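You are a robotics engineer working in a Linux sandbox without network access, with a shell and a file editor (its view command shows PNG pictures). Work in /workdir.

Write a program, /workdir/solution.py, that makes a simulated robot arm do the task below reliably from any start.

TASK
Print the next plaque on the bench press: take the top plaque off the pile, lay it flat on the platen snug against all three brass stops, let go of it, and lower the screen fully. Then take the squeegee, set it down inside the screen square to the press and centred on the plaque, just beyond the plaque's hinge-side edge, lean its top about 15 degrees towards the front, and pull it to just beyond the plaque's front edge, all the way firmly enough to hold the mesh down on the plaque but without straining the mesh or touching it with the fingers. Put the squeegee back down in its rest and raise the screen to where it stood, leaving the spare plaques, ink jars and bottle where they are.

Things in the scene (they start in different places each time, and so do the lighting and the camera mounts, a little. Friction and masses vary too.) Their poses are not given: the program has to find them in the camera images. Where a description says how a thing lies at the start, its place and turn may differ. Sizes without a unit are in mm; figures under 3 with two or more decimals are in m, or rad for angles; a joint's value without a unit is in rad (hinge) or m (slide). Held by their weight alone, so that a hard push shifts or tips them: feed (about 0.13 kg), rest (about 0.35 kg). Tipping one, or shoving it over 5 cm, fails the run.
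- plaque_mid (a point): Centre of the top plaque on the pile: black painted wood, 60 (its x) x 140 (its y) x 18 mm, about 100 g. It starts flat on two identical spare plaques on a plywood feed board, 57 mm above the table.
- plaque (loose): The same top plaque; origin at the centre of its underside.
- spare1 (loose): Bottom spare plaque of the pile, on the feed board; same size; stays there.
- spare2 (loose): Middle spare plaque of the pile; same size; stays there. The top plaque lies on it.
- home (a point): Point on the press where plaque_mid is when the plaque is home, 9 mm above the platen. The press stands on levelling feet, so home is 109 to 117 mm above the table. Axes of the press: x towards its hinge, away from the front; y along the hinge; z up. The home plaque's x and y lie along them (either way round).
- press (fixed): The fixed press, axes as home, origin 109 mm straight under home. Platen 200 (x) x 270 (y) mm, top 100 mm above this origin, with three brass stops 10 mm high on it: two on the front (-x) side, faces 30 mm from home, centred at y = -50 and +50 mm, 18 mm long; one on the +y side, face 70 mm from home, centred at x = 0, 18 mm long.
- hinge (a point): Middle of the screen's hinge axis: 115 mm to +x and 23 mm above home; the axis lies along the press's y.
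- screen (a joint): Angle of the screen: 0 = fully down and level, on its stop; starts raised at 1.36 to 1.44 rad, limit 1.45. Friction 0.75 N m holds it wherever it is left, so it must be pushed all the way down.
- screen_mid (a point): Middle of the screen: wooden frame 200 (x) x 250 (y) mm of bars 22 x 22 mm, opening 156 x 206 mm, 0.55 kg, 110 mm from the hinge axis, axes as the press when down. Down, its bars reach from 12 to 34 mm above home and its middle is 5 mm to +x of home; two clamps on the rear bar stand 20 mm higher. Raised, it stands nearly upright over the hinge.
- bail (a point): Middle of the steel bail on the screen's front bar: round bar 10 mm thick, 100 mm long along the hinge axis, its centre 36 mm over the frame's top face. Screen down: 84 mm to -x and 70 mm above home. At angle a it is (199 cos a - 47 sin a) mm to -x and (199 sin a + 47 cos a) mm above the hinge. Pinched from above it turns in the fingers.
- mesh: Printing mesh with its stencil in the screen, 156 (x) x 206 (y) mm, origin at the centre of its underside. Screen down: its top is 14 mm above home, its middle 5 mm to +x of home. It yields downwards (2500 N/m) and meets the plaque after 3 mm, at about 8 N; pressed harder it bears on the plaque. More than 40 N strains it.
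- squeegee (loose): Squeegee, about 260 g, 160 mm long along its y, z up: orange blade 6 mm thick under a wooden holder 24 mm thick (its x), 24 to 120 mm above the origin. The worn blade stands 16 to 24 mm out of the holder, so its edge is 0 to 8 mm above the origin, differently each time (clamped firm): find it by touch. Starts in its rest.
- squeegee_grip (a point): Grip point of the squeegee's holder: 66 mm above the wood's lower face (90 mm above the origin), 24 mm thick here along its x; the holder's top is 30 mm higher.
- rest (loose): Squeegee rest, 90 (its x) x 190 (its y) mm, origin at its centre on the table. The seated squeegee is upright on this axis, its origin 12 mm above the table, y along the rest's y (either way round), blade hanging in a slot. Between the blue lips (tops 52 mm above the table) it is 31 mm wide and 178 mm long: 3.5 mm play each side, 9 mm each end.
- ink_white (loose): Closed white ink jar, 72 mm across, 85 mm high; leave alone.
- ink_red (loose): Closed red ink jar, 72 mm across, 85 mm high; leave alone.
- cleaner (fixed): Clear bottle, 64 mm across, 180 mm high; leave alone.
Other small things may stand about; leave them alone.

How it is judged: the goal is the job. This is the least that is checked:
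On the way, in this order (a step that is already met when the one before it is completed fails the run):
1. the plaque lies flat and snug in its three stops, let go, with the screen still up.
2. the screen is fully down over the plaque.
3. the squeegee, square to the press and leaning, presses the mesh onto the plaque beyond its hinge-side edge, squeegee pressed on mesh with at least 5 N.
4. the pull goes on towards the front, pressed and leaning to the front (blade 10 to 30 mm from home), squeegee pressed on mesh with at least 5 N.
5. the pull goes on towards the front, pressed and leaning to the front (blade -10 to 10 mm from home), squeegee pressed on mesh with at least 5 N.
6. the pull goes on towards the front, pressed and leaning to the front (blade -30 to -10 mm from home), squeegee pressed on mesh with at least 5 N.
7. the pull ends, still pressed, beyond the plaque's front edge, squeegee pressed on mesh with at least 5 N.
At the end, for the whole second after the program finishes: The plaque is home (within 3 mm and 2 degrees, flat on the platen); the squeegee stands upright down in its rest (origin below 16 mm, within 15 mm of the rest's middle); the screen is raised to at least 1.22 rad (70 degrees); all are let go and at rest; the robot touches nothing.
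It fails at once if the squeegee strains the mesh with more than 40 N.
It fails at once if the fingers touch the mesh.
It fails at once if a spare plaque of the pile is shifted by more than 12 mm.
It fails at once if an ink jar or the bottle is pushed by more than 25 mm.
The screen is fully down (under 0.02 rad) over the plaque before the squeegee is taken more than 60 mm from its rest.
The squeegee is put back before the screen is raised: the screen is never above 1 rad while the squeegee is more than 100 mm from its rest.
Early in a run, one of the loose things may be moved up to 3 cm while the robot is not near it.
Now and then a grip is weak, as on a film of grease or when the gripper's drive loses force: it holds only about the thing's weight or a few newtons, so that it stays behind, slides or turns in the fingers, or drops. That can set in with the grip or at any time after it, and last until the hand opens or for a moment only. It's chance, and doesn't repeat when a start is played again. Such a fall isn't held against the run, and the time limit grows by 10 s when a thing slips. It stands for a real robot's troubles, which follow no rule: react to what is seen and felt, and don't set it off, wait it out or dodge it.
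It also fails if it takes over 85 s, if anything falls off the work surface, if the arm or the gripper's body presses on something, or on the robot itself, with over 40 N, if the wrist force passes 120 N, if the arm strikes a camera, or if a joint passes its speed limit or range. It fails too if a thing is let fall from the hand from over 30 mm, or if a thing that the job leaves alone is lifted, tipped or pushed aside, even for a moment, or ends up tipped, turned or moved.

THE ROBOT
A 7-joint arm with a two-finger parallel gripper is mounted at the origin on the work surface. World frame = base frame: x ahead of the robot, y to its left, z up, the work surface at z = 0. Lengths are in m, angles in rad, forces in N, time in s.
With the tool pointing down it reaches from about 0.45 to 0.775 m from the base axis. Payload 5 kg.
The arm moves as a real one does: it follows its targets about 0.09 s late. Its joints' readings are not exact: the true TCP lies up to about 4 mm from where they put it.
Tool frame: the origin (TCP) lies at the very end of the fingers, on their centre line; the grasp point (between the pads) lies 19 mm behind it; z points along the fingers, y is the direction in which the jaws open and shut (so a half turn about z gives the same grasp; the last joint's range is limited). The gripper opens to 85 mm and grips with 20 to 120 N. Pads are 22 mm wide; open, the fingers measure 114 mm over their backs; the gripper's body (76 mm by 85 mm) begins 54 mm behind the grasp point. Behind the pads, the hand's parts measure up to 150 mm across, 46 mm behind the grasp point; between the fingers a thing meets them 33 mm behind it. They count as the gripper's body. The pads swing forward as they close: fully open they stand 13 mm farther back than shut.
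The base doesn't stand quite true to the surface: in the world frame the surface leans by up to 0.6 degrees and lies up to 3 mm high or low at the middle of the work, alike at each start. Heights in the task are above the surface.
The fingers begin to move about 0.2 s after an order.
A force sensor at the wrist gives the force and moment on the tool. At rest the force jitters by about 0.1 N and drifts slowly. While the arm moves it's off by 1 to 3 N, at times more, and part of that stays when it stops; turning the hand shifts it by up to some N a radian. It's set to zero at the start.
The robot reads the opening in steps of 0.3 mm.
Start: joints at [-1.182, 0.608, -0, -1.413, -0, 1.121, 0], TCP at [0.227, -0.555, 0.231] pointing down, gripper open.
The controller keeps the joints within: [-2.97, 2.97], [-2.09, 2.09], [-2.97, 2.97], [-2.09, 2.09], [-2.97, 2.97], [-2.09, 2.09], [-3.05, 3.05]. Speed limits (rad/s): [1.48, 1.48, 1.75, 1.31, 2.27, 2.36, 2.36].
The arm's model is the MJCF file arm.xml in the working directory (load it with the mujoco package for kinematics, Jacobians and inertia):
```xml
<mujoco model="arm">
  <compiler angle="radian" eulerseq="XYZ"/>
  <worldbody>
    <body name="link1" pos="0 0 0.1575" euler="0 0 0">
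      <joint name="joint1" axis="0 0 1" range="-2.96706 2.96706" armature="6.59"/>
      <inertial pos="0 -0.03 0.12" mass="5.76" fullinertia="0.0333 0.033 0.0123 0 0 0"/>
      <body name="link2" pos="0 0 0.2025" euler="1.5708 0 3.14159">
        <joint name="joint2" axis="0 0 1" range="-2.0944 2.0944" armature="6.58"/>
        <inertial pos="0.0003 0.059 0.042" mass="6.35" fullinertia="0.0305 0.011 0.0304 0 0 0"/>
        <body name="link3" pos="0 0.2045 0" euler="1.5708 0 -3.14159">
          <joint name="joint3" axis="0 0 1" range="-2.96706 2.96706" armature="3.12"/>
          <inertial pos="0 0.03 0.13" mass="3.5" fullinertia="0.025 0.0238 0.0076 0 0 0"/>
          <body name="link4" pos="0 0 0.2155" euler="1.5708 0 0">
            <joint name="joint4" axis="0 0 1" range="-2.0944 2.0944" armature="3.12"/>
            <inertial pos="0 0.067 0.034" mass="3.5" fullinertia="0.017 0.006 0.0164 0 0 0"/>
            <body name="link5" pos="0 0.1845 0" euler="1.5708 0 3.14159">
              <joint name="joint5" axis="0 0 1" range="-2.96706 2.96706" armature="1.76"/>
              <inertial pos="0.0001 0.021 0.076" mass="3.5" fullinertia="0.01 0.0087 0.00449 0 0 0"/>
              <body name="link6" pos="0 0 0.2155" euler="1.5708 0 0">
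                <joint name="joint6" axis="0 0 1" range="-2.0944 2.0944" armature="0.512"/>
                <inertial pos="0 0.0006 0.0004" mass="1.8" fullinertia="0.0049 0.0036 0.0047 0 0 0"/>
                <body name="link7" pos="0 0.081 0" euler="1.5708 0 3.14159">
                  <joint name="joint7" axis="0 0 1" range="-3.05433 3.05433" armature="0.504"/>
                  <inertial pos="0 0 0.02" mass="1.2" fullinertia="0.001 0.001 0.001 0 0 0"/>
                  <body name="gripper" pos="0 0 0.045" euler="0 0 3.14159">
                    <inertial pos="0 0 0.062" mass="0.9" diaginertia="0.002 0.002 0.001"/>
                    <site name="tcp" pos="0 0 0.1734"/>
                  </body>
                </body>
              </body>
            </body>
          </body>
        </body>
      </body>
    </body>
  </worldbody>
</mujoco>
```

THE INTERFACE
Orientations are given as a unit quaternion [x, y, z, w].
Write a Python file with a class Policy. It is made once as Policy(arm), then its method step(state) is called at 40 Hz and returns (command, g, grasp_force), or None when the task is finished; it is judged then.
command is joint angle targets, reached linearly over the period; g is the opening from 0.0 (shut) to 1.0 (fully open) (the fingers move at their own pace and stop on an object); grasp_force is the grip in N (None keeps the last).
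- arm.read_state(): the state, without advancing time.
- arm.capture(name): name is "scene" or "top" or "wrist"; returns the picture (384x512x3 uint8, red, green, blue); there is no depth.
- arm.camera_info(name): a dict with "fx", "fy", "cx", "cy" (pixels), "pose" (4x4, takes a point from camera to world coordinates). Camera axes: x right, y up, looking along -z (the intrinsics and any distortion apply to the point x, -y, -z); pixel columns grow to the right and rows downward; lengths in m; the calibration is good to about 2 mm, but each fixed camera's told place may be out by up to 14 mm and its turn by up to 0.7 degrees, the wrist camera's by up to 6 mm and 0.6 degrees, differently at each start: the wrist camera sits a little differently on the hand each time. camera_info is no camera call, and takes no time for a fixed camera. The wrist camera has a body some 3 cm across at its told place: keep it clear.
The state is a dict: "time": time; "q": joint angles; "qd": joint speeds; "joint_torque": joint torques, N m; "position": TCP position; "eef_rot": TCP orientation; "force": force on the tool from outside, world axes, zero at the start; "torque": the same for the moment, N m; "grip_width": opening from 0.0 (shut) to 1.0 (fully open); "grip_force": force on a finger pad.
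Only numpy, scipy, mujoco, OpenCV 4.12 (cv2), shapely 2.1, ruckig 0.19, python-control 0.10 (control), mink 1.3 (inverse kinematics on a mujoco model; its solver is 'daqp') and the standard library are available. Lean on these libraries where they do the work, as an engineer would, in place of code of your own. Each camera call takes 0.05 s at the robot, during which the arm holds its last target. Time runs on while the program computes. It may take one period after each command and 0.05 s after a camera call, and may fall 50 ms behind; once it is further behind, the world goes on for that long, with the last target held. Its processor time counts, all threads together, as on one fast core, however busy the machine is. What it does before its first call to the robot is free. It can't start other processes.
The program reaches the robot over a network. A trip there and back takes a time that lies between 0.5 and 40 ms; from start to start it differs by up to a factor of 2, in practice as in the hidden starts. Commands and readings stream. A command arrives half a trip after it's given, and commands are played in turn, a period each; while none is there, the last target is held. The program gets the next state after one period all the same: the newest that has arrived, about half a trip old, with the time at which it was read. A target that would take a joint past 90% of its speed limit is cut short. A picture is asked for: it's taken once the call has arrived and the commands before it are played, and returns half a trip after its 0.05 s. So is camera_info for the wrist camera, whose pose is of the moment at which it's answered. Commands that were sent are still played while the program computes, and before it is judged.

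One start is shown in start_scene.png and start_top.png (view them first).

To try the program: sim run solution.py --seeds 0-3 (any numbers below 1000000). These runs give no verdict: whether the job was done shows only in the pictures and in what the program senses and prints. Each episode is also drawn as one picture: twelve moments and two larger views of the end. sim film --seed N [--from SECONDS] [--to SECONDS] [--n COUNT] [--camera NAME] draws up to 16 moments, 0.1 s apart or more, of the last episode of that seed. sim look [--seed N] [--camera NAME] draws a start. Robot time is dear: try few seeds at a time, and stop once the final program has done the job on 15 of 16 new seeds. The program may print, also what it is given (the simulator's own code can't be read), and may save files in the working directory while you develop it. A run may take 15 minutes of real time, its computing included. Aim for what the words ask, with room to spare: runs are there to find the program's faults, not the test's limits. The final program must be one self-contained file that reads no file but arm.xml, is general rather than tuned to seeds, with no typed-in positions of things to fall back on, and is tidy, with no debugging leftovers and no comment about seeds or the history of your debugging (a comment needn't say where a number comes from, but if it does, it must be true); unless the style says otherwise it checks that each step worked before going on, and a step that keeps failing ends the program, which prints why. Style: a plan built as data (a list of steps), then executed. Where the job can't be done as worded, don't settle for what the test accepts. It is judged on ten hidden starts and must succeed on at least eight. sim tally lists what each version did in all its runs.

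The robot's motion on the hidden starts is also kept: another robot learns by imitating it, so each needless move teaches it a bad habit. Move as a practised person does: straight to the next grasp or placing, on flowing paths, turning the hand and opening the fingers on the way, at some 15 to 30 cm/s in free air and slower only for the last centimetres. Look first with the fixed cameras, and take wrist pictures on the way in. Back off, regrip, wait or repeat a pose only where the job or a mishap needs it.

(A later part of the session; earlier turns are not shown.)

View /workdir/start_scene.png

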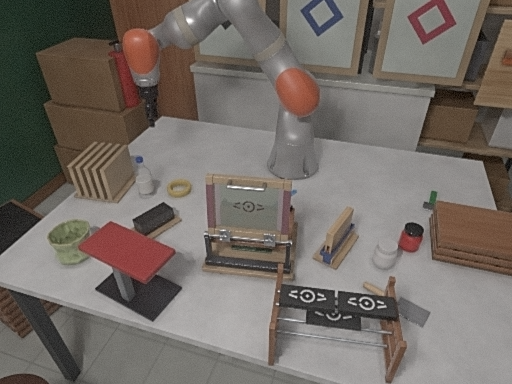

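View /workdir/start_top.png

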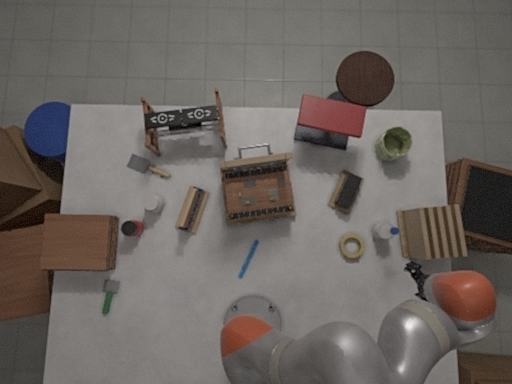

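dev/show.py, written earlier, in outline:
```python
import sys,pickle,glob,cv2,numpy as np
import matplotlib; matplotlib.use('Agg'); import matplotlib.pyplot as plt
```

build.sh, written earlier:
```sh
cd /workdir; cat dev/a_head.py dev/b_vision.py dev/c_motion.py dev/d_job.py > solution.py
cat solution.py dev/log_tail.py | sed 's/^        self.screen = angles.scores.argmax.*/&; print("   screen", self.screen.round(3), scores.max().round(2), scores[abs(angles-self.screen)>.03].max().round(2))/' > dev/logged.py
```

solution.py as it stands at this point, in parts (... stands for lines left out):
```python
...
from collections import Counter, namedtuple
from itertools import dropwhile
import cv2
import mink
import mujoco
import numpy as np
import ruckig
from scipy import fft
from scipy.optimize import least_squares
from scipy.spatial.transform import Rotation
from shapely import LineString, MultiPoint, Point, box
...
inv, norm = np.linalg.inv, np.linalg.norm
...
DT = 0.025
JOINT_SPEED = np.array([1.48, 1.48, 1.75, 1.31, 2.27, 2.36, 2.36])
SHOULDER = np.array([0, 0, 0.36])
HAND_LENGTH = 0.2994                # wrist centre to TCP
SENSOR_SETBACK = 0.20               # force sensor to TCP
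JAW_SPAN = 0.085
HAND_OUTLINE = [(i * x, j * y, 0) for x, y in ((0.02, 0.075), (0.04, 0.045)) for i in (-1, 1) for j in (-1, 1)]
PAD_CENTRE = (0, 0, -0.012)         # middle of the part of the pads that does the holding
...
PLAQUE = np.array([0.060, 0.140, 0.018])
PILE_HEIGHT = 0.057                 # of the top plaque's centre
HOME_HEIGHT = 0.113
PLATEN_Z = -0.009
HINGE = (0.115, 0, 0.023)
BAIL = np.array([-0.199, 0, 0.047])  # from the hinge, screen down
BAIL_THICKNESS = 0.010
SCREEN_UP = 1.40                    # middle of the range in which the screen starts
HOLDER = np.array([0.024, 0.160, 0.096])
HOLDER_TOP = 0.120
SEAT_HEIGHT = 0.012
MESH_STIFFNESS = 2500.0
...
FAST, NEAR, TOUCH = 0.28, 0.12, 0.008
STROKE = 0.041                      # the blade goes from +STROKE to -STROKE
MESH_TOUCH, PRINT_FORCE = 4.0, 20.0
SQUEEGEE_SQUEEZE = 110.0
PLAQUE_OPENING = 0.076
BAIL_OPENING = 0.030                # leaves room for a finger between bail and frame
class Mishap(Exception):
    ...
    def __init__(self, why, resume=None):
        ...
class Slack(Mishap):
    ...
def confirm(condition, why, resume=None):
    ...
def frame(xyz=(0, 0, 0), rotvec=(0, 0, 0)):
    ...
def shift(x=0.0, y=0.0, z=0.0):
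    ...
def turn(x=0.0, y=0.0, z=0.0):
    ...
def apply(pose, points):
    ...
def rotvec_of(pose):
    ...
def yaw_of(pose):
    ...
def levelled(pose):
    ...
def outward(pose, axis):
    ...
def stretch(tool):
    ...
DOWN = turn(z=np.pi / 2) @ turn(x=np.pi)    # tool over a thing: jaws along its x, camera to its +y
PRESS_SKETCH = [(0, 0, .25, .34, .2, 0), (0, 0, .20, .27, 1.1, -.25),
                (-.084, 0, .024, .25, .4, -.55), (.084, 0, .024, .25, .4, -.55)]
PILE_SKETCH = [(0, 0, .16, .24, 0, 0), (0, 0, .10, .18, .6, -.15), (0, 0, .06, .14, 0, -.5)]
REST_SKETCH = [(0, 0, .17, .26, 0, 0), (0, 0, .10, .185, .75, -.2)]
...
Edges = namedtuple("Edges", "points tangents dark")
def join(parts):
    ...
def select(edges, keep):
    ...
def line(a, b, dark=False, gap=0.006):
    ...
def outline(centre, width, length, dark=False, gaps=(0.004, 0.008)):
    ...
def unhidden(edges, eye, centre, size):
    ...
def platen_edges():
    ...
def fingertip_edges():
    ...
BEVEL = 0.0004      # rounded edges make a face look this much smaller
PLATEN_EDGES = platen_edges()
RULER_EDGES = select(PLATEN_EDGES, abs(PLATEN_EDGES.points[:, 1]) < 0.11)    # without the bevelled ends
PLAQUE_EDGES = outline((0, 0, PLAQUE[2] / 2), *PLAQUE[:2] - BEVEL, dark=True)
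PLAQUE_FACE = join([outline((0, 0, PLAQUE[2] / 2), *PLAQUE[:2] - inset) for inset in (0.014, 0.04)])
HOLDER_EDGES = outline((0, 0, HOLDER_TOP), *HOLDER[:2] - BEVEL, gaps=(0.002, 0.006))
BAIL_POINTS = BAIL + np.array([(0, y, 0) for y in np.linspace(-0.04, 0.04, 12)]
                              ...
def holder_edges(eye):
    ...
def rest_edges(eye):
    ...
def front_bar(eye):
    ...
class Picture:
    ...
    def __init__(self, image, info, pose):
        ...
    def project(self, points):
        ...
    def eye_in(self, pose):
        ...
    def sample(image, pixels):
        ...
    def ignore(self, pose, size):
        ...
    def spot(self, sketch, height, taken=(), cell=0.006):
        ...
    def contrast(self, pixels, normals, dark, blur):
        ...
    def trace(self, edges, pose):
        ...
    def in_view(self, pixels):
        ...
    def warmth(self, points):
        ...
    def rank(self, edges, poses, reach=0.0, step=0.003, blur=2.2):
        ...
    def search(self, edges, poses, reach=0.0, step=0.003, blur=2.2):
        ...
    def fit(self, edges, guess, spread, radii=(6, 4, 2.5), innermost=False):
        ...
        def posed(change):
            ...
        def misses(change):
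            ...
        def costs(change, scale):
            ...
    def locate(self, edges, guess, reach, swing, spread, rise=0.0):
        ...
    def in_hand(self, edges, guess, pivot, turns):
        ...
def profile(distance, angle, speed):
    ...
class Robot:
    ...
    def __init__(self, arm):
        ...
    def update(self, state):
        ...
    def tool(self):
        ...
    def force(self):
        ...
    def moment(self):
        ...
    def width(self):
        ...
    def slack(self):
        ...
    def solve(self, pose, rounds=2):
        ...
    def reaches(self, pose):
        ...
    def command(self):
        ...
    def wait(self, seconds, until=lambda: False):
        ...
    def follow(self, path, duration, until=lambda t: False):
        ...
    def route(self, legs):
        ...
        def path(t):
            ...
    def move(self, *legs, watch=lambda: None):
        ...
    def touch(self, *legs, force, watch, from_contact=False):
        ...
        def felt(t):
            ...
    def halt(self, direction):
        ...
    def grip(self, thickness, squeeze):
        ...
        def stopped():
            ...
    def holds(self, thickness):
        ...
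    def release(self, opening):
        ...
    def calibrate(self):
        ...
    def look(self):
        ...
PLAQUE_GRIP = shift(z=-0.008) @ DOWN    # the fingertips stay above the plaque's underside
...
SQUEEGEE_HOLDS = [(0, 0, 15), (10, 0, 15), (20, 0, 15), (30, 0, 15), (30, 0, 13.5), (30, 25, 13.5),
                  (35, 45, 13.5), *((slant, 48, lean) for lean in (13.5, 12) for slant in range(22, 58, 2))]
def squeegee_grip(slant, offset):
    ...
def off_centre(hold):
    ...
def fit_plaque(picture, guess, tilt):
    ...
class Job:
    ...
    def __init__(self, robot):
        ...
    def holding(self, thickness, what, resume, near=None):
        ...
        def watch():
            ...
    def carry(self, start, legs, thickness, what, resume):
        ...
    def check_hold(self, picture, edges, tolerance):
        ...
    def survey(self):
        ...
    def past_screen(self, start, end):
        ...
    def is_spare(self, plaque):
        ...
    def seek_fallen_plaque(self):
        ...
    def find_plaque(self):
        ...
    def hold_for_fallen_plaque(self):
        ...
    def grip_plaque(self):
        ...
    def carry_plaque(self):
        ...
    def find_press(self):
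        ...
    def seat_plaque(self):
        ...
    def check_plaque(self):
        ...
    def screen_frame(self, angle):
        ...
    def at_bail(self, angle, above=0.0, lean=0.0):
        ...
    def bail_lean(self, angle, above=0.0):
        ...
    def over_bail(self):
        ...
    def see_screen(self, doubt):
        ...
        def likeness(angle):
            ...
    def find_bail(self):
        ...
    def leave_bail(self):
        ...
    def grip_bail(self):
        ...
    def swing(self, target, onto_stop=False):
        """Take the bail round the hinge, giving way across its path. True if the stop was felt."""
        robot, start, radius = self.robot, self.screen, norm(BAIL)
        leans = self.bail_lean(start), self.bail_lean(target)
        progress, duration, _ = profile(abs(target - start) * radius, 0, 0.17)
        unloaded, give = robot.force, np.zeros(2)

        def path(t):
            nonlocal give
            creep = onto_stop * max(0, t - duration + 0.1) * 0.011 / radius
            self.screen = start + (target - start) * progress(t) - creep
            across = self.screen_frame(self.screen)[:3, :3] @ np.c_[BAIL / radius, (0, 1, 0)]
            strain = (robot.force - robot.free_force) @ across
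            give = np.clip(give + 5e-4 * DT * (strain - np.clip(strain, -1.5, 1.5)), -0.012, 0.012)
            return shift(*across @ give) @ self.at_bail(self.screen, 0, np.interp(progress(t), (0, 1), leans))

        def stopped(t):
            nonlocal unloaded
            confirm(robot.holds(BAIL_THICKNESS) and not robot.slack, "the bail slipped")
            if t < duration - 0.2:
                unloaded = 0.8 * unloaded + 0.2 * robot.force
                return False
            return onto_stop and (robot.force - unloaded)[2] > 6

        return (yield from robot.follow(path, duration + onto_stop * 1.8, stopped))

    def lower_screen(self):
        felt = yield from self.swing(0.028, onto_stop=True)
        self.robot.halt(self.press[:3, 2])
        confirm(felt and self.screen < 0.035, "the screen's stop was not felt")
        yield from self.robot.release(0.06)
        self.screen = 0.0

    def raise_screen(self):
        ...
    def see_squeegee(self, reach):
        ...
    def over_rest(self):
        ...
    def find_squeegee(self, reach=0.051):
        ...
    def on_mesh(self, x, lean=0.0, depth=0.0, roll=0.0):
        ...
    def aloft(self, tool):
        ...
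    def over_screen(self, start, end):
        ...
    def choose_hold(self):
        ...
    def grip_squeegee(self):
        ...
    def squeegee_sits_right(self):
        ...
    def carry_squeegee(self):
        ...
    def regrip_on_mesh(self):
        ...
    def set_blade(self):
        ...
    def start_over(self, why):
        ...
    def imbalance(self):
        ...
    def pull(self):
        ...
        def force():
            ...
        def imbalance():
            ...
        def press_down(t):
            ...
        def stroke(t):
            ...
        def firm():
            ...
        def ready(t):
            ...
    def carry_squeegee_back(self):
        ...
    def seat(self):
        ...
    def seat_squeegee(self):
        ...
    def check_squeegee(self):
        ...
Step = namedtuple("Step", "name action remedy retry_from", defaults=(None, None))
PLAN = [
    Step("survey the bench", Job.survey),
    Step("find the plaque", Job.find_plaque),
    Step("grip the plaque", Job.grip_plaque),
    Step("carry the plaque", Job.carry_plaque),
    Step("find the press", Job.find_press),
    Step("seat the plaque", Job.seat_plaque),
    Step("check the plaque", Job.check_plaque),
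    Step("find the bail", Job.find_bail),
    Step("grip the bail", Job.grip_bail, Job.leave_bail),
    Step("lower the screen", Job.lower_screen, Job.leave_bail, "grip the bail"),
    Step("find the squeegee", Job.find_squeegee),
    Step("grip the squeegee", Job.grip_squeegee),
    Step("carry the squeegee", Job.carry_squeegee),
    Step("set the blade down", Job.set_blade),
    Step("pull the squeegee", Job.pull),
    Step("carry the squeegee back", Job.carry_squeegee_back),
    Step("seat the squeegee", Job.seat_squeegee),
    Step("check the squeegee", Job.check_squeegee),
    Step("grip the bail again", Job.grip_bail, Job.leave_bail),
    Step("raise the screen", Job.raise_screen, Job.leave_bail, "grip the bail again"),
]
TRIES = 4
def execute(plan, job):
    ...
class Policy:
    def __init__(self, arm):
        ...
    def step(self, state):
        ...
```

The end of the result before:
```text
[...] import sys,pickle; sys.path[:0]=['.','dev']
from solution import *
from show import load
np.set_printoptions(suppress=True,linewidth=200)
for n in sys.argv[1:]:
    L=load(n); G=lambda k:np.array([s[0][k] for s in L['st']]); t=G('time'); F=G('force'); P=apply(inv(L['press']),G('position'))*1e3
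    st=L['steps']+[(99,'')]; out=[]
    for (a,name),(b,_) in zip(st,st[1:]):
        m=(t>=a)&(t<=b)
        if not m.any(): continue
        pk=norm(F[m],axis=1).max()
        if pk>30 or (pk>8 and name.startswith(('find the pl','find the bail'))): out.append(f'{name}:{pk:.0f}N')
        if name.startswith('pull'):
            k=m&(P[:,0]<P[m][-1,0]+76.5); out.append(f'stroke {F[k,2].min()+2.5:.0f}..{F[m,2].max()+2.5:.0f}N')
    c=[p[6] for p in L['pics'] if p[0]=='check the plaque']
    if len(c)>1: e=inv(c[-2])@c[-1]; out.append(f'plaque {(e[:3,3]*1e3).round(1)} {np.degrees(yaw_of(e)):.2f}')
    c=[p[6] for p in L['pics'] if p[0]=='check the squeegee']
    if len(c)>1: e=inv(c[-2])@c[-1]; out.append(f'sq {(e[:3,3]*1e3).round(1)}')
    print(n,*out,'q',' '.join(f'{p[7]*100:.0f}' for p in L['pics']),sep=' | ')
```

```bash
cd /workdir; cat data/out_200.txt; cat > /tmp/p.py <<'E'
import sys; sys.path[:0]=['.','dev']
from solution import *
from show import load
np.set_printoptions(suppress=True,linewidth=200,precision=1)
L=load(sys.argv[1]); G=lambda k:np.array([s[0][k] for s in L['st']]); t=G('time'); F=G('force')@L['press'][:3,:3]; P=apply(inv(L['press']),G('position'))*1e3; W=G('grip_width')*85; GF=G('grip_force')
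n=norm(F,axis=1); m=np.convolve(n>29,np.ones(17),'same')>0
for i in np.where(m)[0]: print(round(t[i],2),P[i],F[i],round(W[i],1),round(GF[i]))
E
python /tmp/p.py 26_65
```

```text
seed 200: ran (47.14 s, 0.53 s of it while the program computed)
  peaks (forces smoothed over 0.04 s; joint_speed as a share of its limit): {'wrist_N': 30.29, 'joint_speed': 0.73}
  printed:
    0.00 survey the bench w=84.9 scr=1.400
       fit n=76 [-0.3 -0.5 -0.7] [ 0.    0.   -0.59] q=1.00
    log data/logs/26_65.pkl
    0.43 find the plaque w=84.9 scr=1.400
       fit n=64 [461.7 207.8  55.3] [  0.     0.   -82.58] q=0.98
       fit n=64 [460.3 208.1  52.7] [  0.     0.   -82.35] q=0.70
       plaque [460.3 208.1  52.7] [  0.     0.   -82.35] 0.59
    3.86 grip the plaque w=84.9 scr=1.400
    5.38 carry the plaque w=58.8 scr=1.400
    7.31 find the press w=58.8 scr=1.400
       fit n=64 [503.  -36.4 177.2] [ -0.11   0.01 -10.41] q=0.97
       fit n=64 [503.3 -36.4 175.1] [ -0.06   0.01 -10.4 ] q=0.87
       fit n=356 [514.3 -70.9 102.9] [ 0.12  0.43 -8.19] q=0.85
       fit n=196 [514.3 -71.3 102.6] [-0.02  0.27 -7.95] q=1.00
    7.43 seat the plaque w=58.8 scr=1.400
       touch True t=9.11 in press [ 5.  -5.7 -4.3] F=[-0.2 -1.   1.9]
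       touch True t=9.61 in press [ 1.7 -5.6 -3.6] F=[ 5.8 -1.  -2.1]
       touch True t=10.38 in press [ 1.7  1.1 -3.6] F=[-0.8 -6.5 -0.5]
    10.68 check the plaque w=68.2 scr=1.400
       fit n=196 [514.3 -70.2 103.1] [-0.17  0.68 -8.14] q=1.00
       fit n=64 [514.9 -69.4 104. ] [-0.29  0.87 -8.42] q=0.84
    Plaque seen 1.0 mm and 0.3 degrees from home.
    11.68 find the bail w=76.1 scr=1.400
       screen 1.38 0.45 0.32
    13.41 grip the bail w=30.1 scr=1.380
    14.61 lower the screen w=9.1 scr=1.380
    16.93 find the squeegee w=18.4 scr=0.000
       fit n=126 [ 409.8 -317.9   -1.8] [  -0.     -0.   -100.33] q=0.96
       fit n=78 [ 408.8 -318.8   11.3] [  -0.     -0.   -100.32] q=1.00
    18.98 grip the squeegee w=60.0 scr=0.000
    21.13 carry the squeegee w=22.5 scr=0.000
       touch False t=22.23 in press [ -76.8 -260.7    0.2] F=[-0.3  0.7  1. ]
    Trying again to carry the squeegee: the grip went slack.
    22.53 find the squeegee w=33.4 scr=0.000
       fit n=126 [ 410.2 -317.5   -1.5] [  -0.     -0.   -100.19] q=0.87
       fit n=78 [ 409.9 -317.2   11.2] [  -0.    -0.  -100.4] q=0.91
    24.18 grip the squeegee w=60.0 scr=0.000
    26.34 carry the squeegee w=22.5 scr=0.000
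    28.84 set the blade down w=22.5 scr=0.000
       fit n=110 [554.9 -73.9 247.6] [  0.01  -0.25 171.49] q=0.90
       fit n=110 [555.2 -73.7 246.3] [ -0.01  -0.43 171.3 ] q=0.86
       touch True t=30.54 in press [ 41.    7.5 104.1] F=[-0.6  0.1  2.3]
    30.54 pull the squeegee w=22.5 scr=0.000 hold [ 0.  -7.5 92. ] [-30.  -0.  -0.] lean 15.0 blade 0.3
    Pulled with 16 to 25 N, leaning 15.0 degrees.
    33.32 carry the squeegee back w=22.5 scr=0.000
    36.17 seat the squeegee w=22.5 scr=0.000
       touch True t=38.27 in press [ -75.5 -259.3    0.3] F=[ 0.1 -0.5  8.5]
    38.57 check the squeegee w=32.2 scr=0.000
       fit n=126 [ 410.2 -317.6   -1.4] [  -0.     -0.   -100.24] q=0.87
       fit n=78 [ 410.2 -317.9   11.7] [  -0.     -0.   -101.36] q=0.71
    40.22 grip the bail again w=60.0 scr=0.000
    42.74 raise the screen w=8.8 scr=0.000
       screen 1.38 0.4 0.11
    Screen raised to 1.38 rad; it stood at 1.38.
    The plaque is printed.
seed 200 drawn, picture: /workdir/pics/film_45_200.png
1 run
16.48 [-80.1  -3.7  66.1] [ 8.4 -4.5 -2. ] 9.1 28
16.51 [-80.7  -3.8  64.1] [ 8.2 -3.7 -1.4] 9.1 28
16.53 [-81.1  -3.8  62.5] [ 7.5 -2.9 -1.9] 9.1 28
16.56 [-81.4  -3.8  61.2] [ 6.8 -2.6 -0.4] 9.1 28
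16.58 [-81.5  -3.8  60.3] [ 6.3 -2.1  0.1] 9.1 28
16.61 [-81.7  -3.9  59.6] [ 5.6 -1.5 -0.1] 9.1 28
16.63 [-81.8  -3.9  59. ] [ 4.4 -1.1 11.8] 9.1 29
16.66 [-81.8  -3.9  58.8] [-0.5 -0.8 28.8] 9.1 31
16.68 [-81.8  -3.9  58.6] [-3.1 -0.8 38.3] 9.1 32
16.71 [-81.8  -3.9  58.7] [-1.8 -0.9 30.6] 9.1 31
16.73 [-81.8  -3.9  58.9] [ 2.3 -0.7  9.9] 9.1 29
16.76 [-81.9  -3.9  59.1] [ 5.6 -0.5 -1.3] 9.1 28
16.78 [-81.9  -3.9  59.1] [ 6.9 -0.7 -5.1] 9.1 27
16.81 [-81.9  -3.9  59.1] [ 7.3 -0.7 -6.2] 9.1 27
16.83 [-81.9  -3.9  59.1] [ 7.5 -0.8 -6.5] 9.1 27
16.86 [-81.9  -3.9  59.1] [ 7.7 -0.7 -6.5] 9.1 27
16.88 [-82.   -3.9  59.1] [-0.4  0.3 -0. ] 11.4 0
16.91 [-82.3  -3.8  59.1] [-0.7  0.1 -0. ] 14.9 0
42.44 [-84.  -0.  54.] [-0.3  0.1 -0.2] 30.1 0
42.47 [-84.  -0.  54.] [-0.3  0.1 -0.2] 30.1 0
42.49 [-84.  -0.  54.] [-0.3  0.1 -0.1] 30.1 0
42.52 [-84.  -0.  54.] [-0.2  0.1 -0.2] 27.5 0
42.54 [-84.  -0.  54.] [-0.3  0.1 -0.2] 24.0 0
42.57 [-84.  -0.  54.] [-0.2 -0.  -0.2] 20.5 0
42.59 [-84.  -0.  54.] [-0.2  0.1 -0.2] 16.7 0
42.62 [-84.  -0.  54.] [13.9  0.6 -2.7] 13.2 10
42.64 [-82.7   0.   54.2] [ 39.3   0.7 -18.1] 9.7 19
42.67 [-82.1   0.   54.4] [18.7  0.3 -9.9] 8.8 33
42.69 [-82.2   0.   54.4] [22.8  0.3 -9.6] 8.8 33
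42.72 [-82.2   0.   54.4] [22.   0.4 -9.7] 8.8 33
42.74 [-82.2   0.   54.4] [22.2  0.4 -9.6] 8.8 33
42.77 [-82.2   0.   54.4] [22.1  0.2 -9.6] 8.8 33
42.79 [-82.2   0.   54.4] [22.   0.3 -9.5] 8.8 33
42.82 [-82.1   0.   54.4] [20.8  0.4 -8.4] 8.8 33
42.84 [-82.1   0.   54.3] [18.1  0.3 -6.4] 8.8 33
```

```bash
cd /workdir; cat > /tmp/p2.py <<'E'
import sys,glob,os; sys.path[:0]=['.','dev']
from solution import *
import pickle
for f in sorted(glob.glob('data/logs/*.pkl'),key=os.path.getmtime):
  try:
    L=pickle.load(open(f,'rb')); G=lambda k:np.array([s[0][k] for s in L['st']]); t=G('time'); F=G('force')@L['press'][:3,:3]; P=apply(inv(L['press']),G('position'))*1e3
    st=L['steps']+[(99,'')]; o=[]
    for (a,name),(b,_) in zip(st,st[1:]):
        m=(t>=a)&(t<=b)
        if name.startswith('lower'): i=F[m,2].argmax(); o.append(f'stop z {P[m][i,2]:.1f} F {F[m][i,2]:.0f}')
        if name.startswith('seat the pl'): o.append(f'platen {P[m][:,2].min():.1f} xy {P[m][-1,:2].round(1)}')
        if name.startswith('grip the bail again'): o.append(f'bail Fx {F[m][-1,0]:.0f}')
    print(f[10:],o)
  except Exception as e: print(f,e)
E
python /tmp/p2.py
```

```text
0_02.pkl []
1_86.pkl []
2_c8.pkl []
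3_df.pkl []
4_33.pkl []
5_16.pkl []
7_de.pkl []
8_d4.pkl []
6_26.pkl []
10_08.pkl []
11_1f.pkl []
12_ac.pkl []
9_9a.pkl []
13_88.pkl []
14_2d.pkl []
15_55.pkl []
16_ac.pkl []
17_f0.pkl []
19_51.pkl []
20_c1.pkl []
18_34.pkl []
21_35.pkl []
23_e7.pkl []
22_4b.pkl []
24_f3.pkl []
25_d9.pkl []
26_65.pkl []
```

```bash
cd /workdir; sed -i "s/L=pickle.load(open(f,'rb'))/L=load(f[10:-4])/; s/^import pickle/from show import load/" /tmp/p2.py; python /tmp/p2.py
```

```text
0_02.pkl ['platen -11.2 xy [ 1.9 -0.3]']
1_86.pkl []
2_c8.pkl ['platen -6.9 xy [ 0.7 -0.8]', 'stop z 55.2 F 32', 'bail Fx 9', 'bail Fx -1']
3_df.pkl []
4_33.pkl ['platen -1.8 xy [-0.6 -4.4]', 'stop z 50.9 F 24', 'bail Fx -7']
5_16.pkl ['platen -3.6 xy [0.5 2.3]', 'stop z 51.2 F 26', 'bail Fx -4']
7_de.pkl ['platen -1.8 xy [5.2 4.2]', 'platen -6.1 xy [4.7 1.2]']
8_d4.pkl ['platen -5.8 xy [ 1.2 -0.4]', 'stop z 56.2 F 68', 'bail Fx 12']
6_26.pkl ['platen -6.8 xy [ 0.1 -3.6]', 'stop z 50.9 F 26', 'bail Fx -11']
10_08.pkl ['platen -6.6 xy [-0.3 -1.4]', 'stop z 52.6 F 28', 'bail Fx -2']
11_1f.pkl ['platen -6.0 xy [ 1.9 -0.2]', 'stop z 58.8 F 38', 'bail Fx 23']
12_ac.pkl ['platen -6.2 xy [ 1.4 -0.6]', 'stop z 53.3 F 29']
9_9a.pkl ['platen -5.0 xy [1.1 0.2]', 'stop z 53.6 F 28', 'bail Fx 2']
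13_88.pkl ['platen -5.9 xy [ 0.2 -0.1]']
14_2d.pkl []
15_55.pkl ['platen -6.3 xy [ 0.3 -0.2]']
16_ac.pkl []
17_f0.pkl ['platen -6.8 xy [ 2.4 -0.1]']
19_51.pkl ['platen -7.9 xy [ 0.3 -0.1]', 'stop z 56.0 F 25', 'bail Fx 5']
20_c1.pkl ['platen -7.0 xy [ 0.8 -0.8]', 'stop z 55.9 F 29', 'bail Fx 10']
18_34.pkl ['platen -6.3 xy [ 1.  -1.1]', 'stop z 57.1 F 29', 'bail Fx 13']
21_35.pkl ['platen -9.2 xy [ 1.2 -0.6]', 'stop z 56.9 F 36', 'bail Fx 12']
23_e7.pkl ['platen -6.8 xy [ 0.3 -0.7]', 'stop z 55.4 F 30', 'bail Fx 5']
22_4b.pkl ['platen -6.3 xy [ 1.1 -0.2]', 'stop z 56.8 F 34', 'bail Fx 12']
24_f3.pkl ['platen -2.8 xy [ 0.6 -0.3]', 'stop z 210.4 F 7', 'stop z 53.2 F 25', 'bail Fx 9', 'bail Fx -4']
25_d9.pkl ['platen -3.6 xy [-0.3 -1.1]', 'stop z 51.7 F 25', 'bail Fx 1', 'bail Fx 2', 'bail Fx -2', 'bail Fx -0']
26_65.pkl ['platen -5.1 xy [2.  0.1]', 'stop z 58.6 F 38', 'bail Fx 22']
```

```bash
cd /workdir; sed -i 's/self.swing(0.028, onto_stop/self.swing(0.04, onto_stop/; s/felt and self.screen < 0.035/felt and self.screen < 0.042/; s/onto_stop \* 1.8/onto_stop * 2.0/' dev/d_job.py; sh dev/build.sh; sim run solution.py --seeds 300-303 | tee data/final_300.txt
```

```text
seed 300: ran (41.49 s, 0.43 s of it while the program computed)
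  peaks (forces smoothed over 0.04 s; joint_speed as a share of its limit): {'wrist_N': 24.7, 'joint_speed': 0.72}
  printed:
    Plaque seen 1.3 mm and 0.1 degrees from home.
    Pulled with 16 to 26 N, leaning 13.5 degrees.
    Screen raised to 1.42 rad; it stood at 1.43.
    The plaque is printed.
seed 301: ran (40.87 s, 0.4 s of it while the program computed)
  peaks (forces smoothed over 0.04 s; joint_speed as a share of its limit): {'wrist_N': 21.11, 'joint_speed': 0.74}
  printed:
    Plaque seen 1.5 mm and 0.4 degrees from home.
    Pulled with 14 to 23 N, leaning 15.0 degrees.
    Screen raised to 1.42 rad; it stood at 1.42.
    The plaque is printed.
seed 302: ran (42.01 s, 0.45 s of it while the program computed)
  peaks (forces smoothed over 0.04 s; joint_speed as a share of its limit): {'wrist_N': 25.11, 'joint_speed': 0.74}
  printed:
    Plaque seen 1.0 mm and 0.1 degrees from home.
    Pulled with 15 to 23 N, leaning 15.0 degrees.
    Screen raised to 1.42 rad; it stood at 1.43.
    The plaque is printed.
seed 303: ran (40.13 s, 0.32 s of it while the program computed)
  peaks (forces smoothed over 0.04 s; joint_speed as a share of its limit): {'wrist_N': 29.05, 'joint_speed': 0.73}
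  printed:
    Plaque seen 1.5 mm and 0.1 degrees from home.
    Pulled with 15 to 24 N, leaning 15.0 degrees.
    Screen raised to 1.41 rad; it stood at 1.41.
    The plaque is printed.
seed 300 drawn, picture: /workdir/pics/film_49_300.png
seed 301 drawn, picture: /workdir/pics/film_49_301.png
seed 302 drawn, picture: /workdir/pics/film_49_302.png
seed 303 drawn, picture: /workdir/pics/film_49_303.png
4 run
```

```bash
cd /workdir; sim run solution.py --seeds 304-307 | tee data/final_304.txt
```

```text
seed 304: ran (45.17 s, 0.45 s of it while the program computed)
  peaks (forces smoothed over 0.04 s; joint_speed as a share of its limit): {'wrist_N': 24.49, 'joint_speed': 0.73}
  printed:
    Plaque seen 0.9 mm and 0.0 degrees from home.
    Pulled with 15 to 24 N, leaning 15.0 degrees.
    Screen raised to 1.38 rad; it stood at 1.38.
    The plaque is printed.
seed 305: ran (40.47 s, 0.42 s of it while the program computed)
  peaks (forces smoothed over 0.04 s; joint_speed as a share of its limit): {'wrist_N': 20.11, 'joint_speed': 0.73}
  printed:
    Plaque seen 1.0 mm and 0.2 degrees from home.
    Pulled with 17 to 24 N, leaning 15.0 degrees.
    Screen raised to 1.43 rad; it stood at 1.43.
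    The plaque is printed.
seed 306: ran (41.57 s, 0.5 s of it while the program computed)
  peaks (forces smoothed over 0.04 s; joint_speed as a share of its limit): {'wrist_N': 21.57, 'joint_speed': 0.76}
  printed:
    Plaque seen 1.7 mm and 0.1 degrees from home.
    Pulled with 16 to 24 N, leaning 13.5 degrees.
    Screen raised to 1.39 rad; it stood at 1.39.
    The plaque is printed.
seed 307: ran (41.82 s, 0.46 s of it while the program computed)
  peaks (forces smoothed over 0.04 s; joint_speed as a share of its limit): {'wrist_N': 23.67, 'joint_speed': 0.73}
  printed:
    Plaque seen 1.1 mm and 0.2 degrees from home.
    Pulled with 16 to 24 N, leaning 15.0 degrees.
    Screen raised to 1.41 rad; it stood at 1.41.
    The plaque is printed.
seed 304 drawn, picture: /workdir/pics/film_53_304.png
seed 305 drawn, picture: /workdir/pics/film_53_305.png
seed 306 drawn, picture: /workdir/pics/film_53_306.png
seed 307 drawn, picture: /workdir/pics/film_53_307.png
4 run
```

```bash
cd /workdir; sim tally | tail -5; ls data/final_*; ls -t pics | head -12; cat > dev/ends.py <<'E'
import sys,glob,cv2,numpy as np
ims=[]
for s in sys.argv[1:]:
    im=cv2.imread(sorted(glob.glob(f'pics/film_*_{s}.png'))[-1])[675:]; im=cv2.resize(im,None,fx=.75,fy=.75,interpolation=3); cv2.putText(im,s,(460,40),0,1,(0,255,255),2); ims.append(im)
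cv2.imwrite('pics/ends.png',np.vstack([np.hstack(ims[i:i+2]) for i in range(0,len(ims),2)]))
E
python dev/ends.py 300 301 302 303 304 305 306 307
```

View /workdir/pics/ends.png

```text
version 17, dev/inj.py: 1 runs, on seeds 7; peak wrist force 68 N, highest fall 1 mm, largest shift of a thing to be left alone 0 mm
version 18, dev/inj.py: 1 runs, on seeds 10; peak wrist force 55 N, highest fall 0 mm, largest shift of a thing to be left alone 0 mm
version 19, solution.py: 4 runs, on seeds 200-203; peak wrist force 38 N, highest fall 0 mm, largest shift of a thing to be left alone 0 mm
version 20, dev/logged.py: 1 runs, on seeds 200; peak wrist force 30 N, highest fall 0 mm, largest shift of a thing to be left alone 0 mm
version 21, solution.py as it stands: 8 runs, on seeds 300-307; peak wrist force 29 N, highest fall 0 mm, largest shift of a thing to be left alone 0 mm
data/final_200.txt
data/final_300.txt
data/final_304.txt
film_53_307.png
film_53_306.png
film_53_305.png
film_53_304.png
film_49_303.png
film_49_302.png
film_49_301.png
film_49_300.png
film_45_200.png
film_44_203.png
film_44_202.png
film_44_201.png
```

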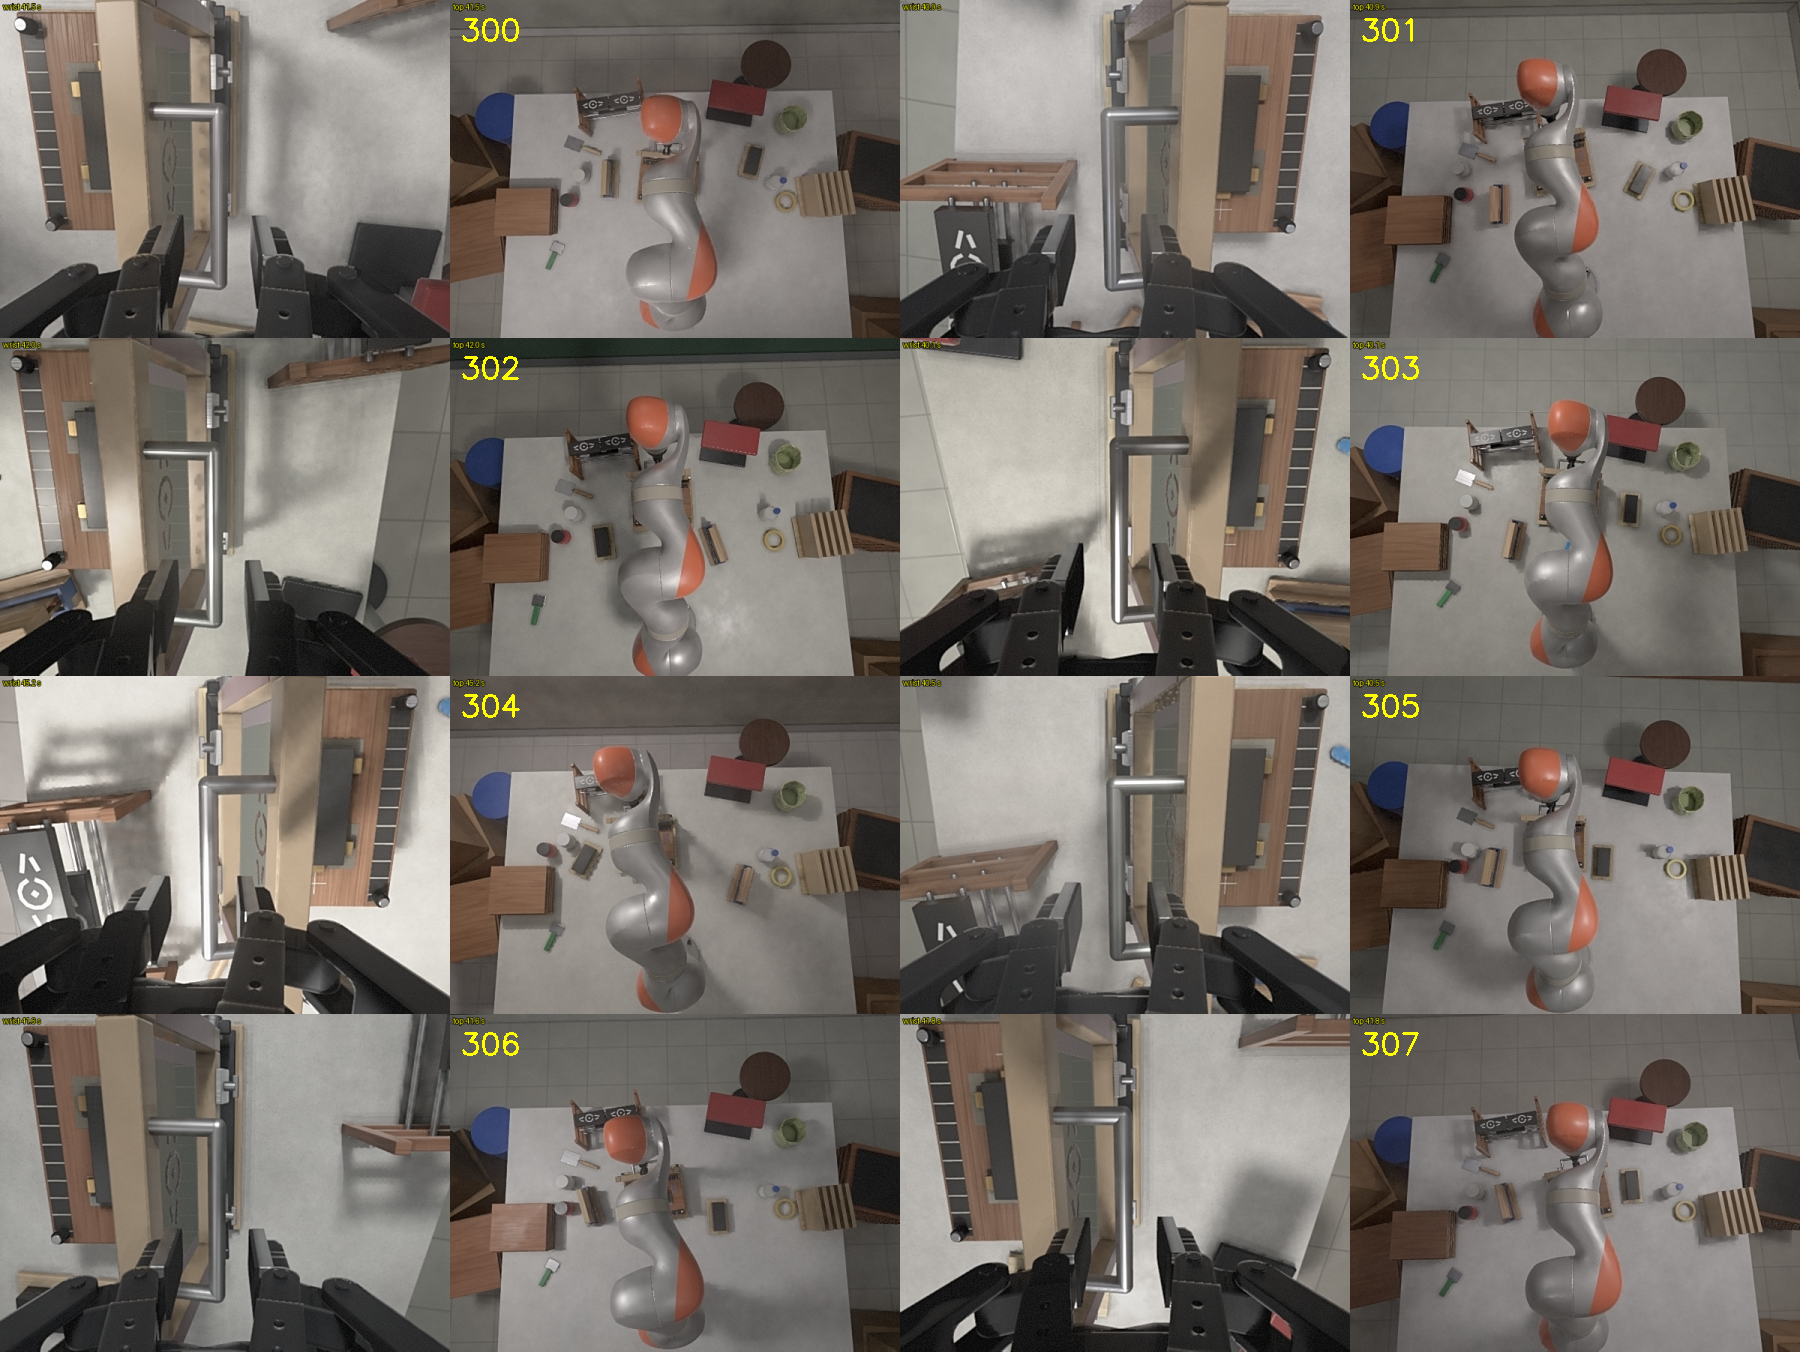

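```bash
cd /workdir; sim run solution.py --seeds 308-311 | tee data/final_308.txt
```

```text
seed 308: ran (42.43 s, 0.42 s of it while the program computed)
  peaks (forces smoothed over 0.04 s; joint_speed as a share of its limit): {'wrist_N': 21.46, 'joint_speed': 0.74}
  printed:
    Plaque seen 1.4 mm and 0.1 degrees from home.
    Pulled with 16 to 24 N, leaning 15.0 degrees.
    Screen raised to 1.42 rad; it stood at 1.42.
    The plaque is printed.
seed 309: ran (42.29 s, 0.42 s of it while the program computed)
  peaks (forces smoothed over 0.04 s; joint_speed as a share of its limit): {'wrist_N': 21.73, 'joint_speed': 0.73}
  printed:
    Plaque seen 1.1 mm and 0.3 degrees from home.
    Pulled with 16 to 23 N, leaning 15.0 degrees.
    Screen raised to 1.42 rad; it stood at 1.42.
    The plaque is printed.
seed 310: ran (47.77 s, 0.5 s of it while the program computed)
  peaks (forces smoothed over 0.04 s; joint_speed as a share of its limit): {'wrist_N': 25.38, 'joint_speed': 0.77}
  printed:
    Plaque seen 0.5 mm and 0.2 degrees from home.
    Pulled with 16 to 24 N, leaning 13.5 degrees.
    Screen raised to 1.41 rad; it stood at 1.42.
    The plaque is printed.
seed 311: ran (43.71 s, 0.43 s of it while the program computed)
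  peaks (forces smoothed over 0.04 s; joint_speed as a share of its limit): {'wrist_N': 24.14, 'joint_speed': 0.76}
  printed:
    Plaque seen 1.1 mm and 0.1 degrees from home.
    Pulled with 17 to 24 N, leaning 15.0 degrees.
    Screen raised to 1.42 rad; it stood at 1.43.
    The plaque is printed.
seed 308 drawn, picture: /workdir/pics/film_57_308.png
seed 309 drawn, picture: /workdir/pics/film_57_309.png
seed 310 drawn, picture: /workdir/pics/film_57_310.png
seed 311 drawn, picture: /workdir/pics/film_57_311.png
4 run
```

```bash
cd /workdir; sim run solution.py --seeds 312-315 | tee data/final_312.txt; python dev/ends.py 308 309 310 311 312 313 314 315; sim tally | tail -3
```

View /workdir/pics/ends.png

```text
seed 312: ran (41.95 s, 0.47 s of it while the program computed)
  peaks (forces smoothed over 0.04 s; joint_speed as a share of its limit): {'wrist_N': 30.07, 'joint_speed': 0.73}
  printed:
    Plaque seen 1.4 mm and 0.1 degrees from home.
    Pulled with 19 to 27 N, leaning 15.0 degrees.
    Screen raised to 1.36 rad; it stood at 1.37.
    The plaque is printed.
seed 313: ran (43.58 s, 0.47 s of it while the program computed)
  peaks (forces smoothed over 0.04 s; joint_speed as a share of its limit): {'wrist_N': 25.29, 'joint_speed': 0.74}
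  printed:
    Plaque seen 1.4 mm and 0.1 degrees from home.
    Pulled with 11 to 21 N, leaning 15.0 degrees.
    Screen raised to 1.43 rad; it stood at 1.43.
    The plaque is printed.
seed 314: ran (41.86 s, 0.51 s of it while the program computed)
  peaks (forces smoothed over 0.04 s; joint_speed as a share of its limit): {'wrist_N': 22.07, 'joint_speed': 0.74}
  printed:
    Plaque seen 0.9 mm and 0.2 degrees from home.
    Pulled with 15 to 23 N, leaning 15.0 degrees.
    Screen raised to 1.38 rad; it stood at 1.39.
    The plaque is printed.
seed 315: ran (53.73 s, 0.54 s of it while the program computed)
  peaks (forces smoothed over 0.04 s; joint_speed as a share of its limit): {'wrist_N': 93.2, 'joint_speed': 0.74}
  printed:
    Trying again to carry the plaque: the grip went slack.
    Plaque seen 0.6 mm and 0.0 degrees from home.
    Trying again to carry the squeegee: the grip went slack.
    Trying again to carry the squeegee: the grip went slack.
    Pulled with 16 to 23 N, leaning 15.0 degrees.
    Screen raised to 1.39 rad; it stood at 1.40.
    The plaque is printed.
seed 312 drawn, picture: /workdir/pics/film_61_312.png
seed 313 drawn, picture: /workdir/pics/film_61_313.png
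seed 314 drawn, picture: /workdir/pics/film_61_314.png
seed 315 drawn, picture: /workdir/pics/film_61_315.png
4 run
version 19, solution.py: 4 runs, on seeds 200-203; peak wrist force 38 N, highest fall 0 mm, largest shift of a thing to be left alone 0 mm
version 20, dev/logged.py: 1 runs, on seeds 200; peak wrist force 30 N, highest fall 0 mm, largest shift of a thing to be left alone 0 mm
version 21, solution.py as it stands: 16 runs, on seeds 300-315; peak wrist force 93 N, highest fall 0 mm, largest shift of a thing to be left alone 0 mm
```

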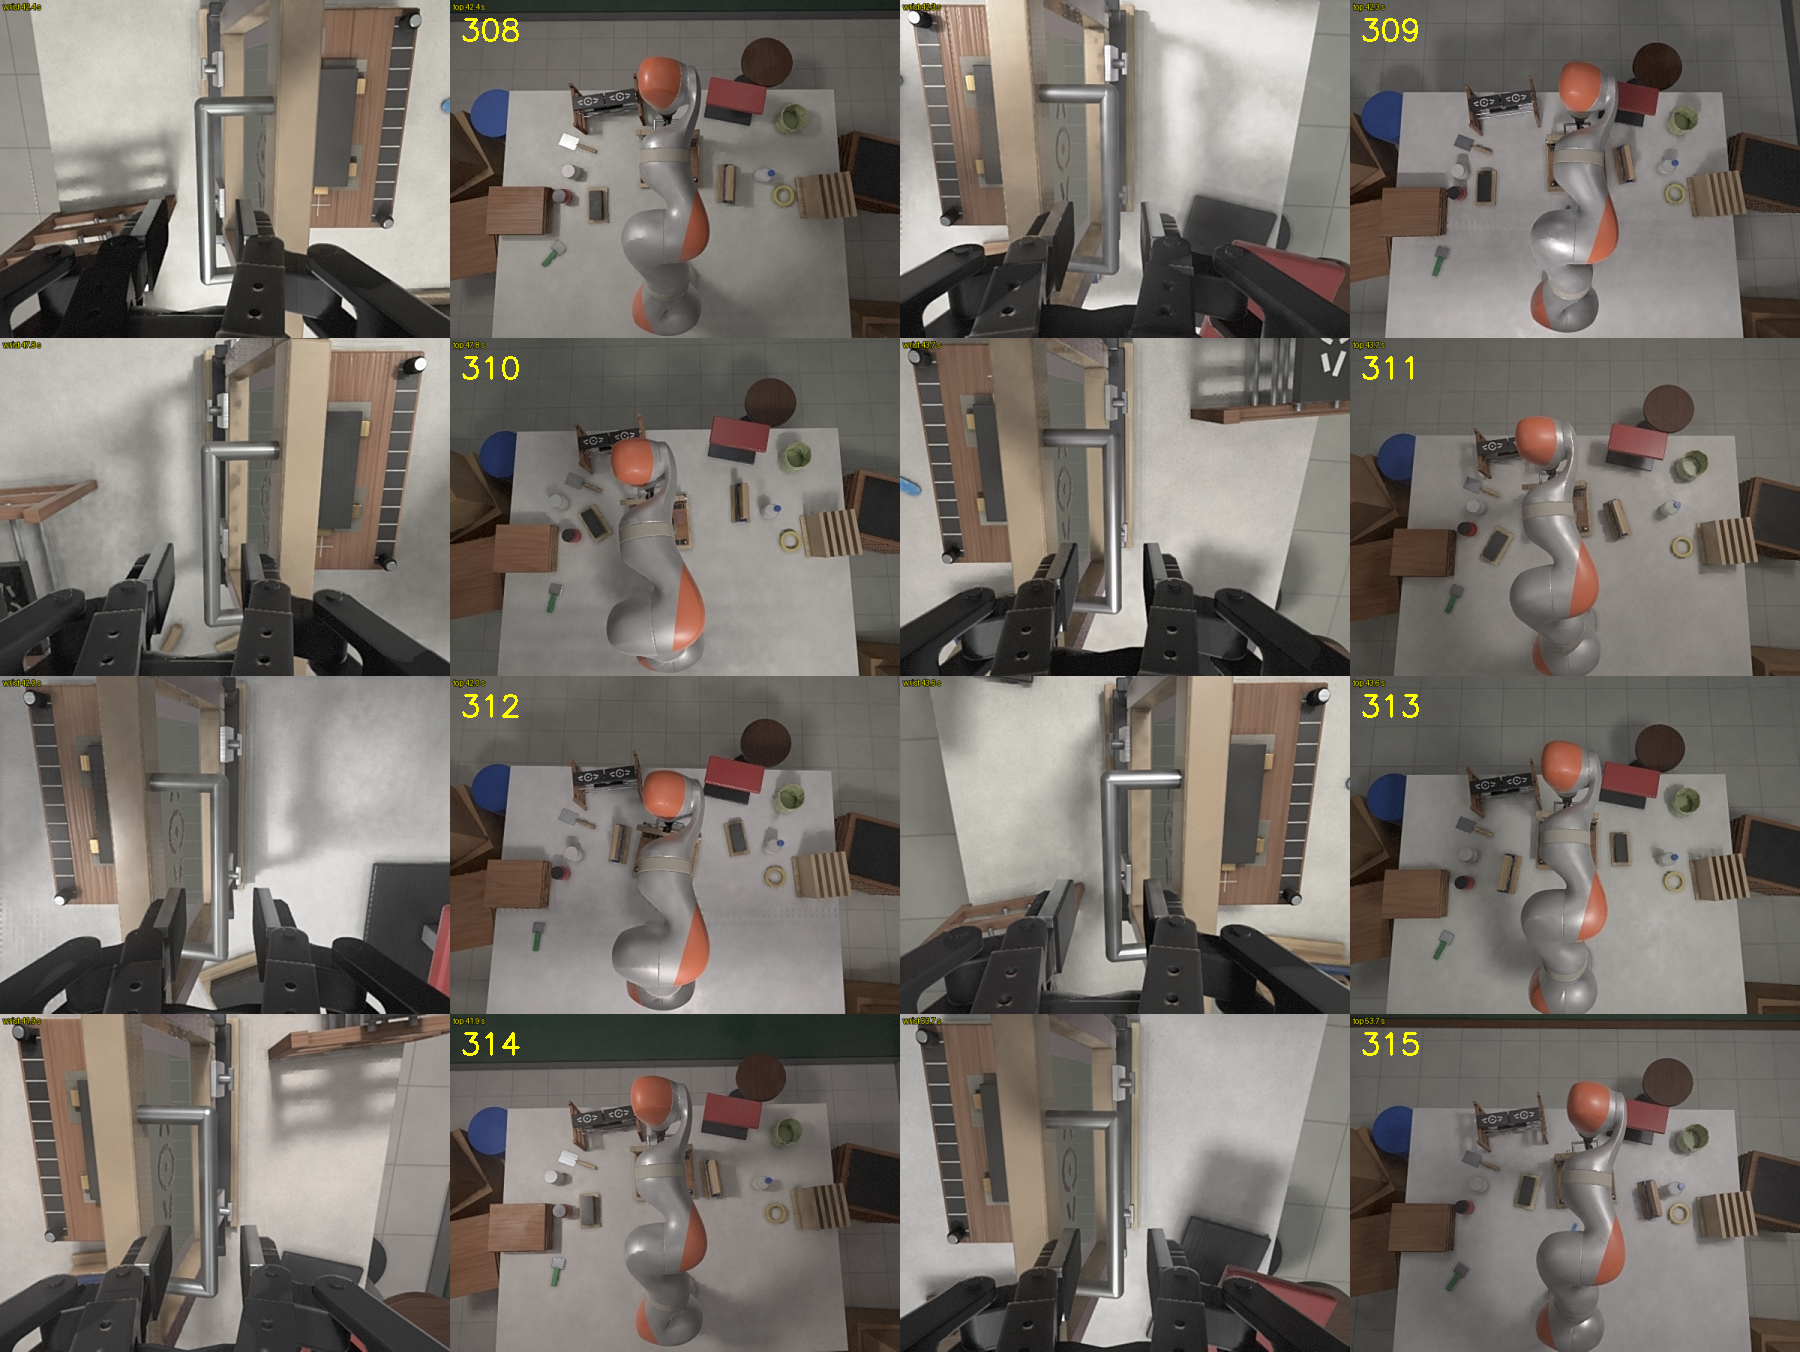

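```bash
cd /workdir; sim film --seed 315 --from 22 --to 37 --n 16 --camera wrist; cp $(ls -t pics/*.png | head -1) /tmp/f.png; python -m pyflakes solution.py; grep -n -i -e seed -e debug -e 'open(' -e pickle solution.py; sim tally | tail -1
```

View /tmp/f.png

```text
picture: /workdir/pics/part_2_315.png
version 21, solution.py as it stands: 16 runs, on seeds 300-315; peak wrist force 93 N, highest fall 0 mm, largest shift of a thing to be left alone 0 mm
```

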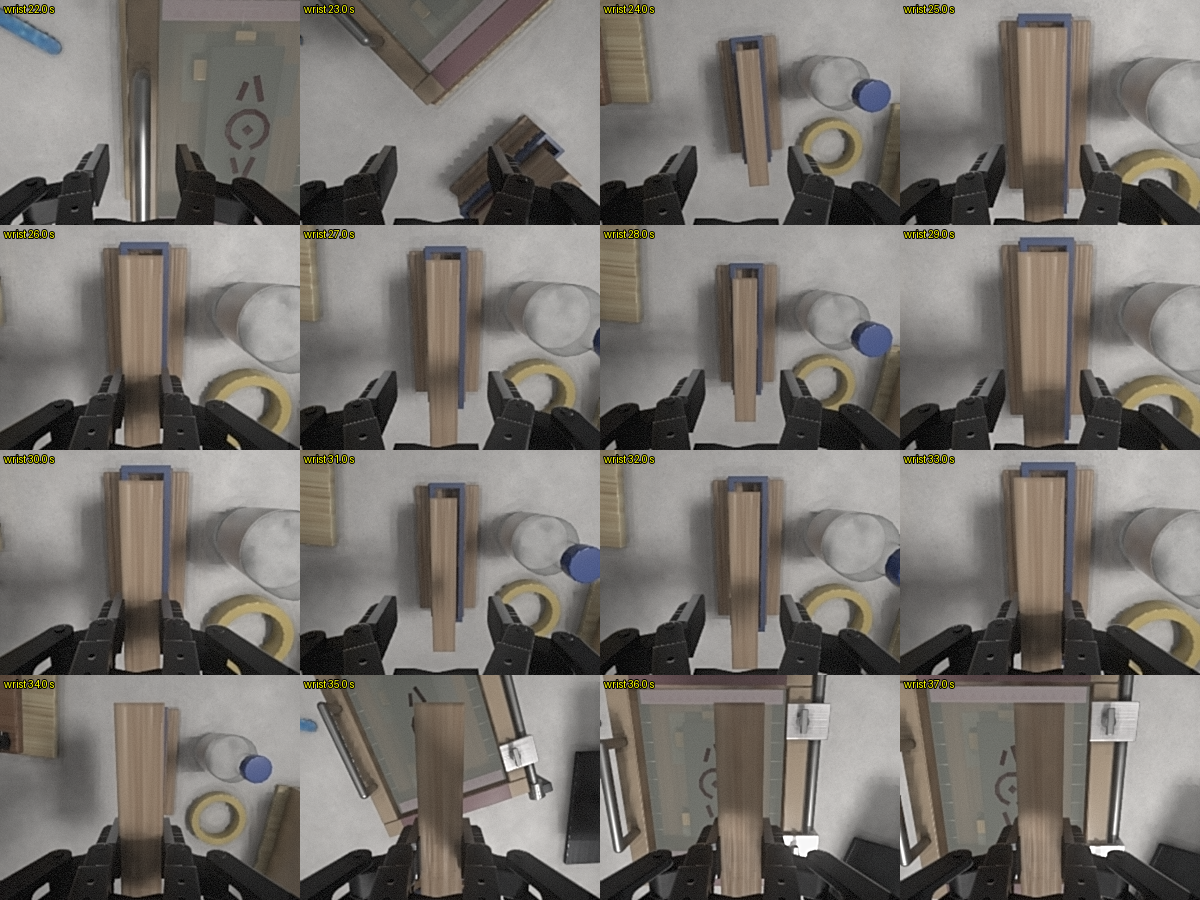

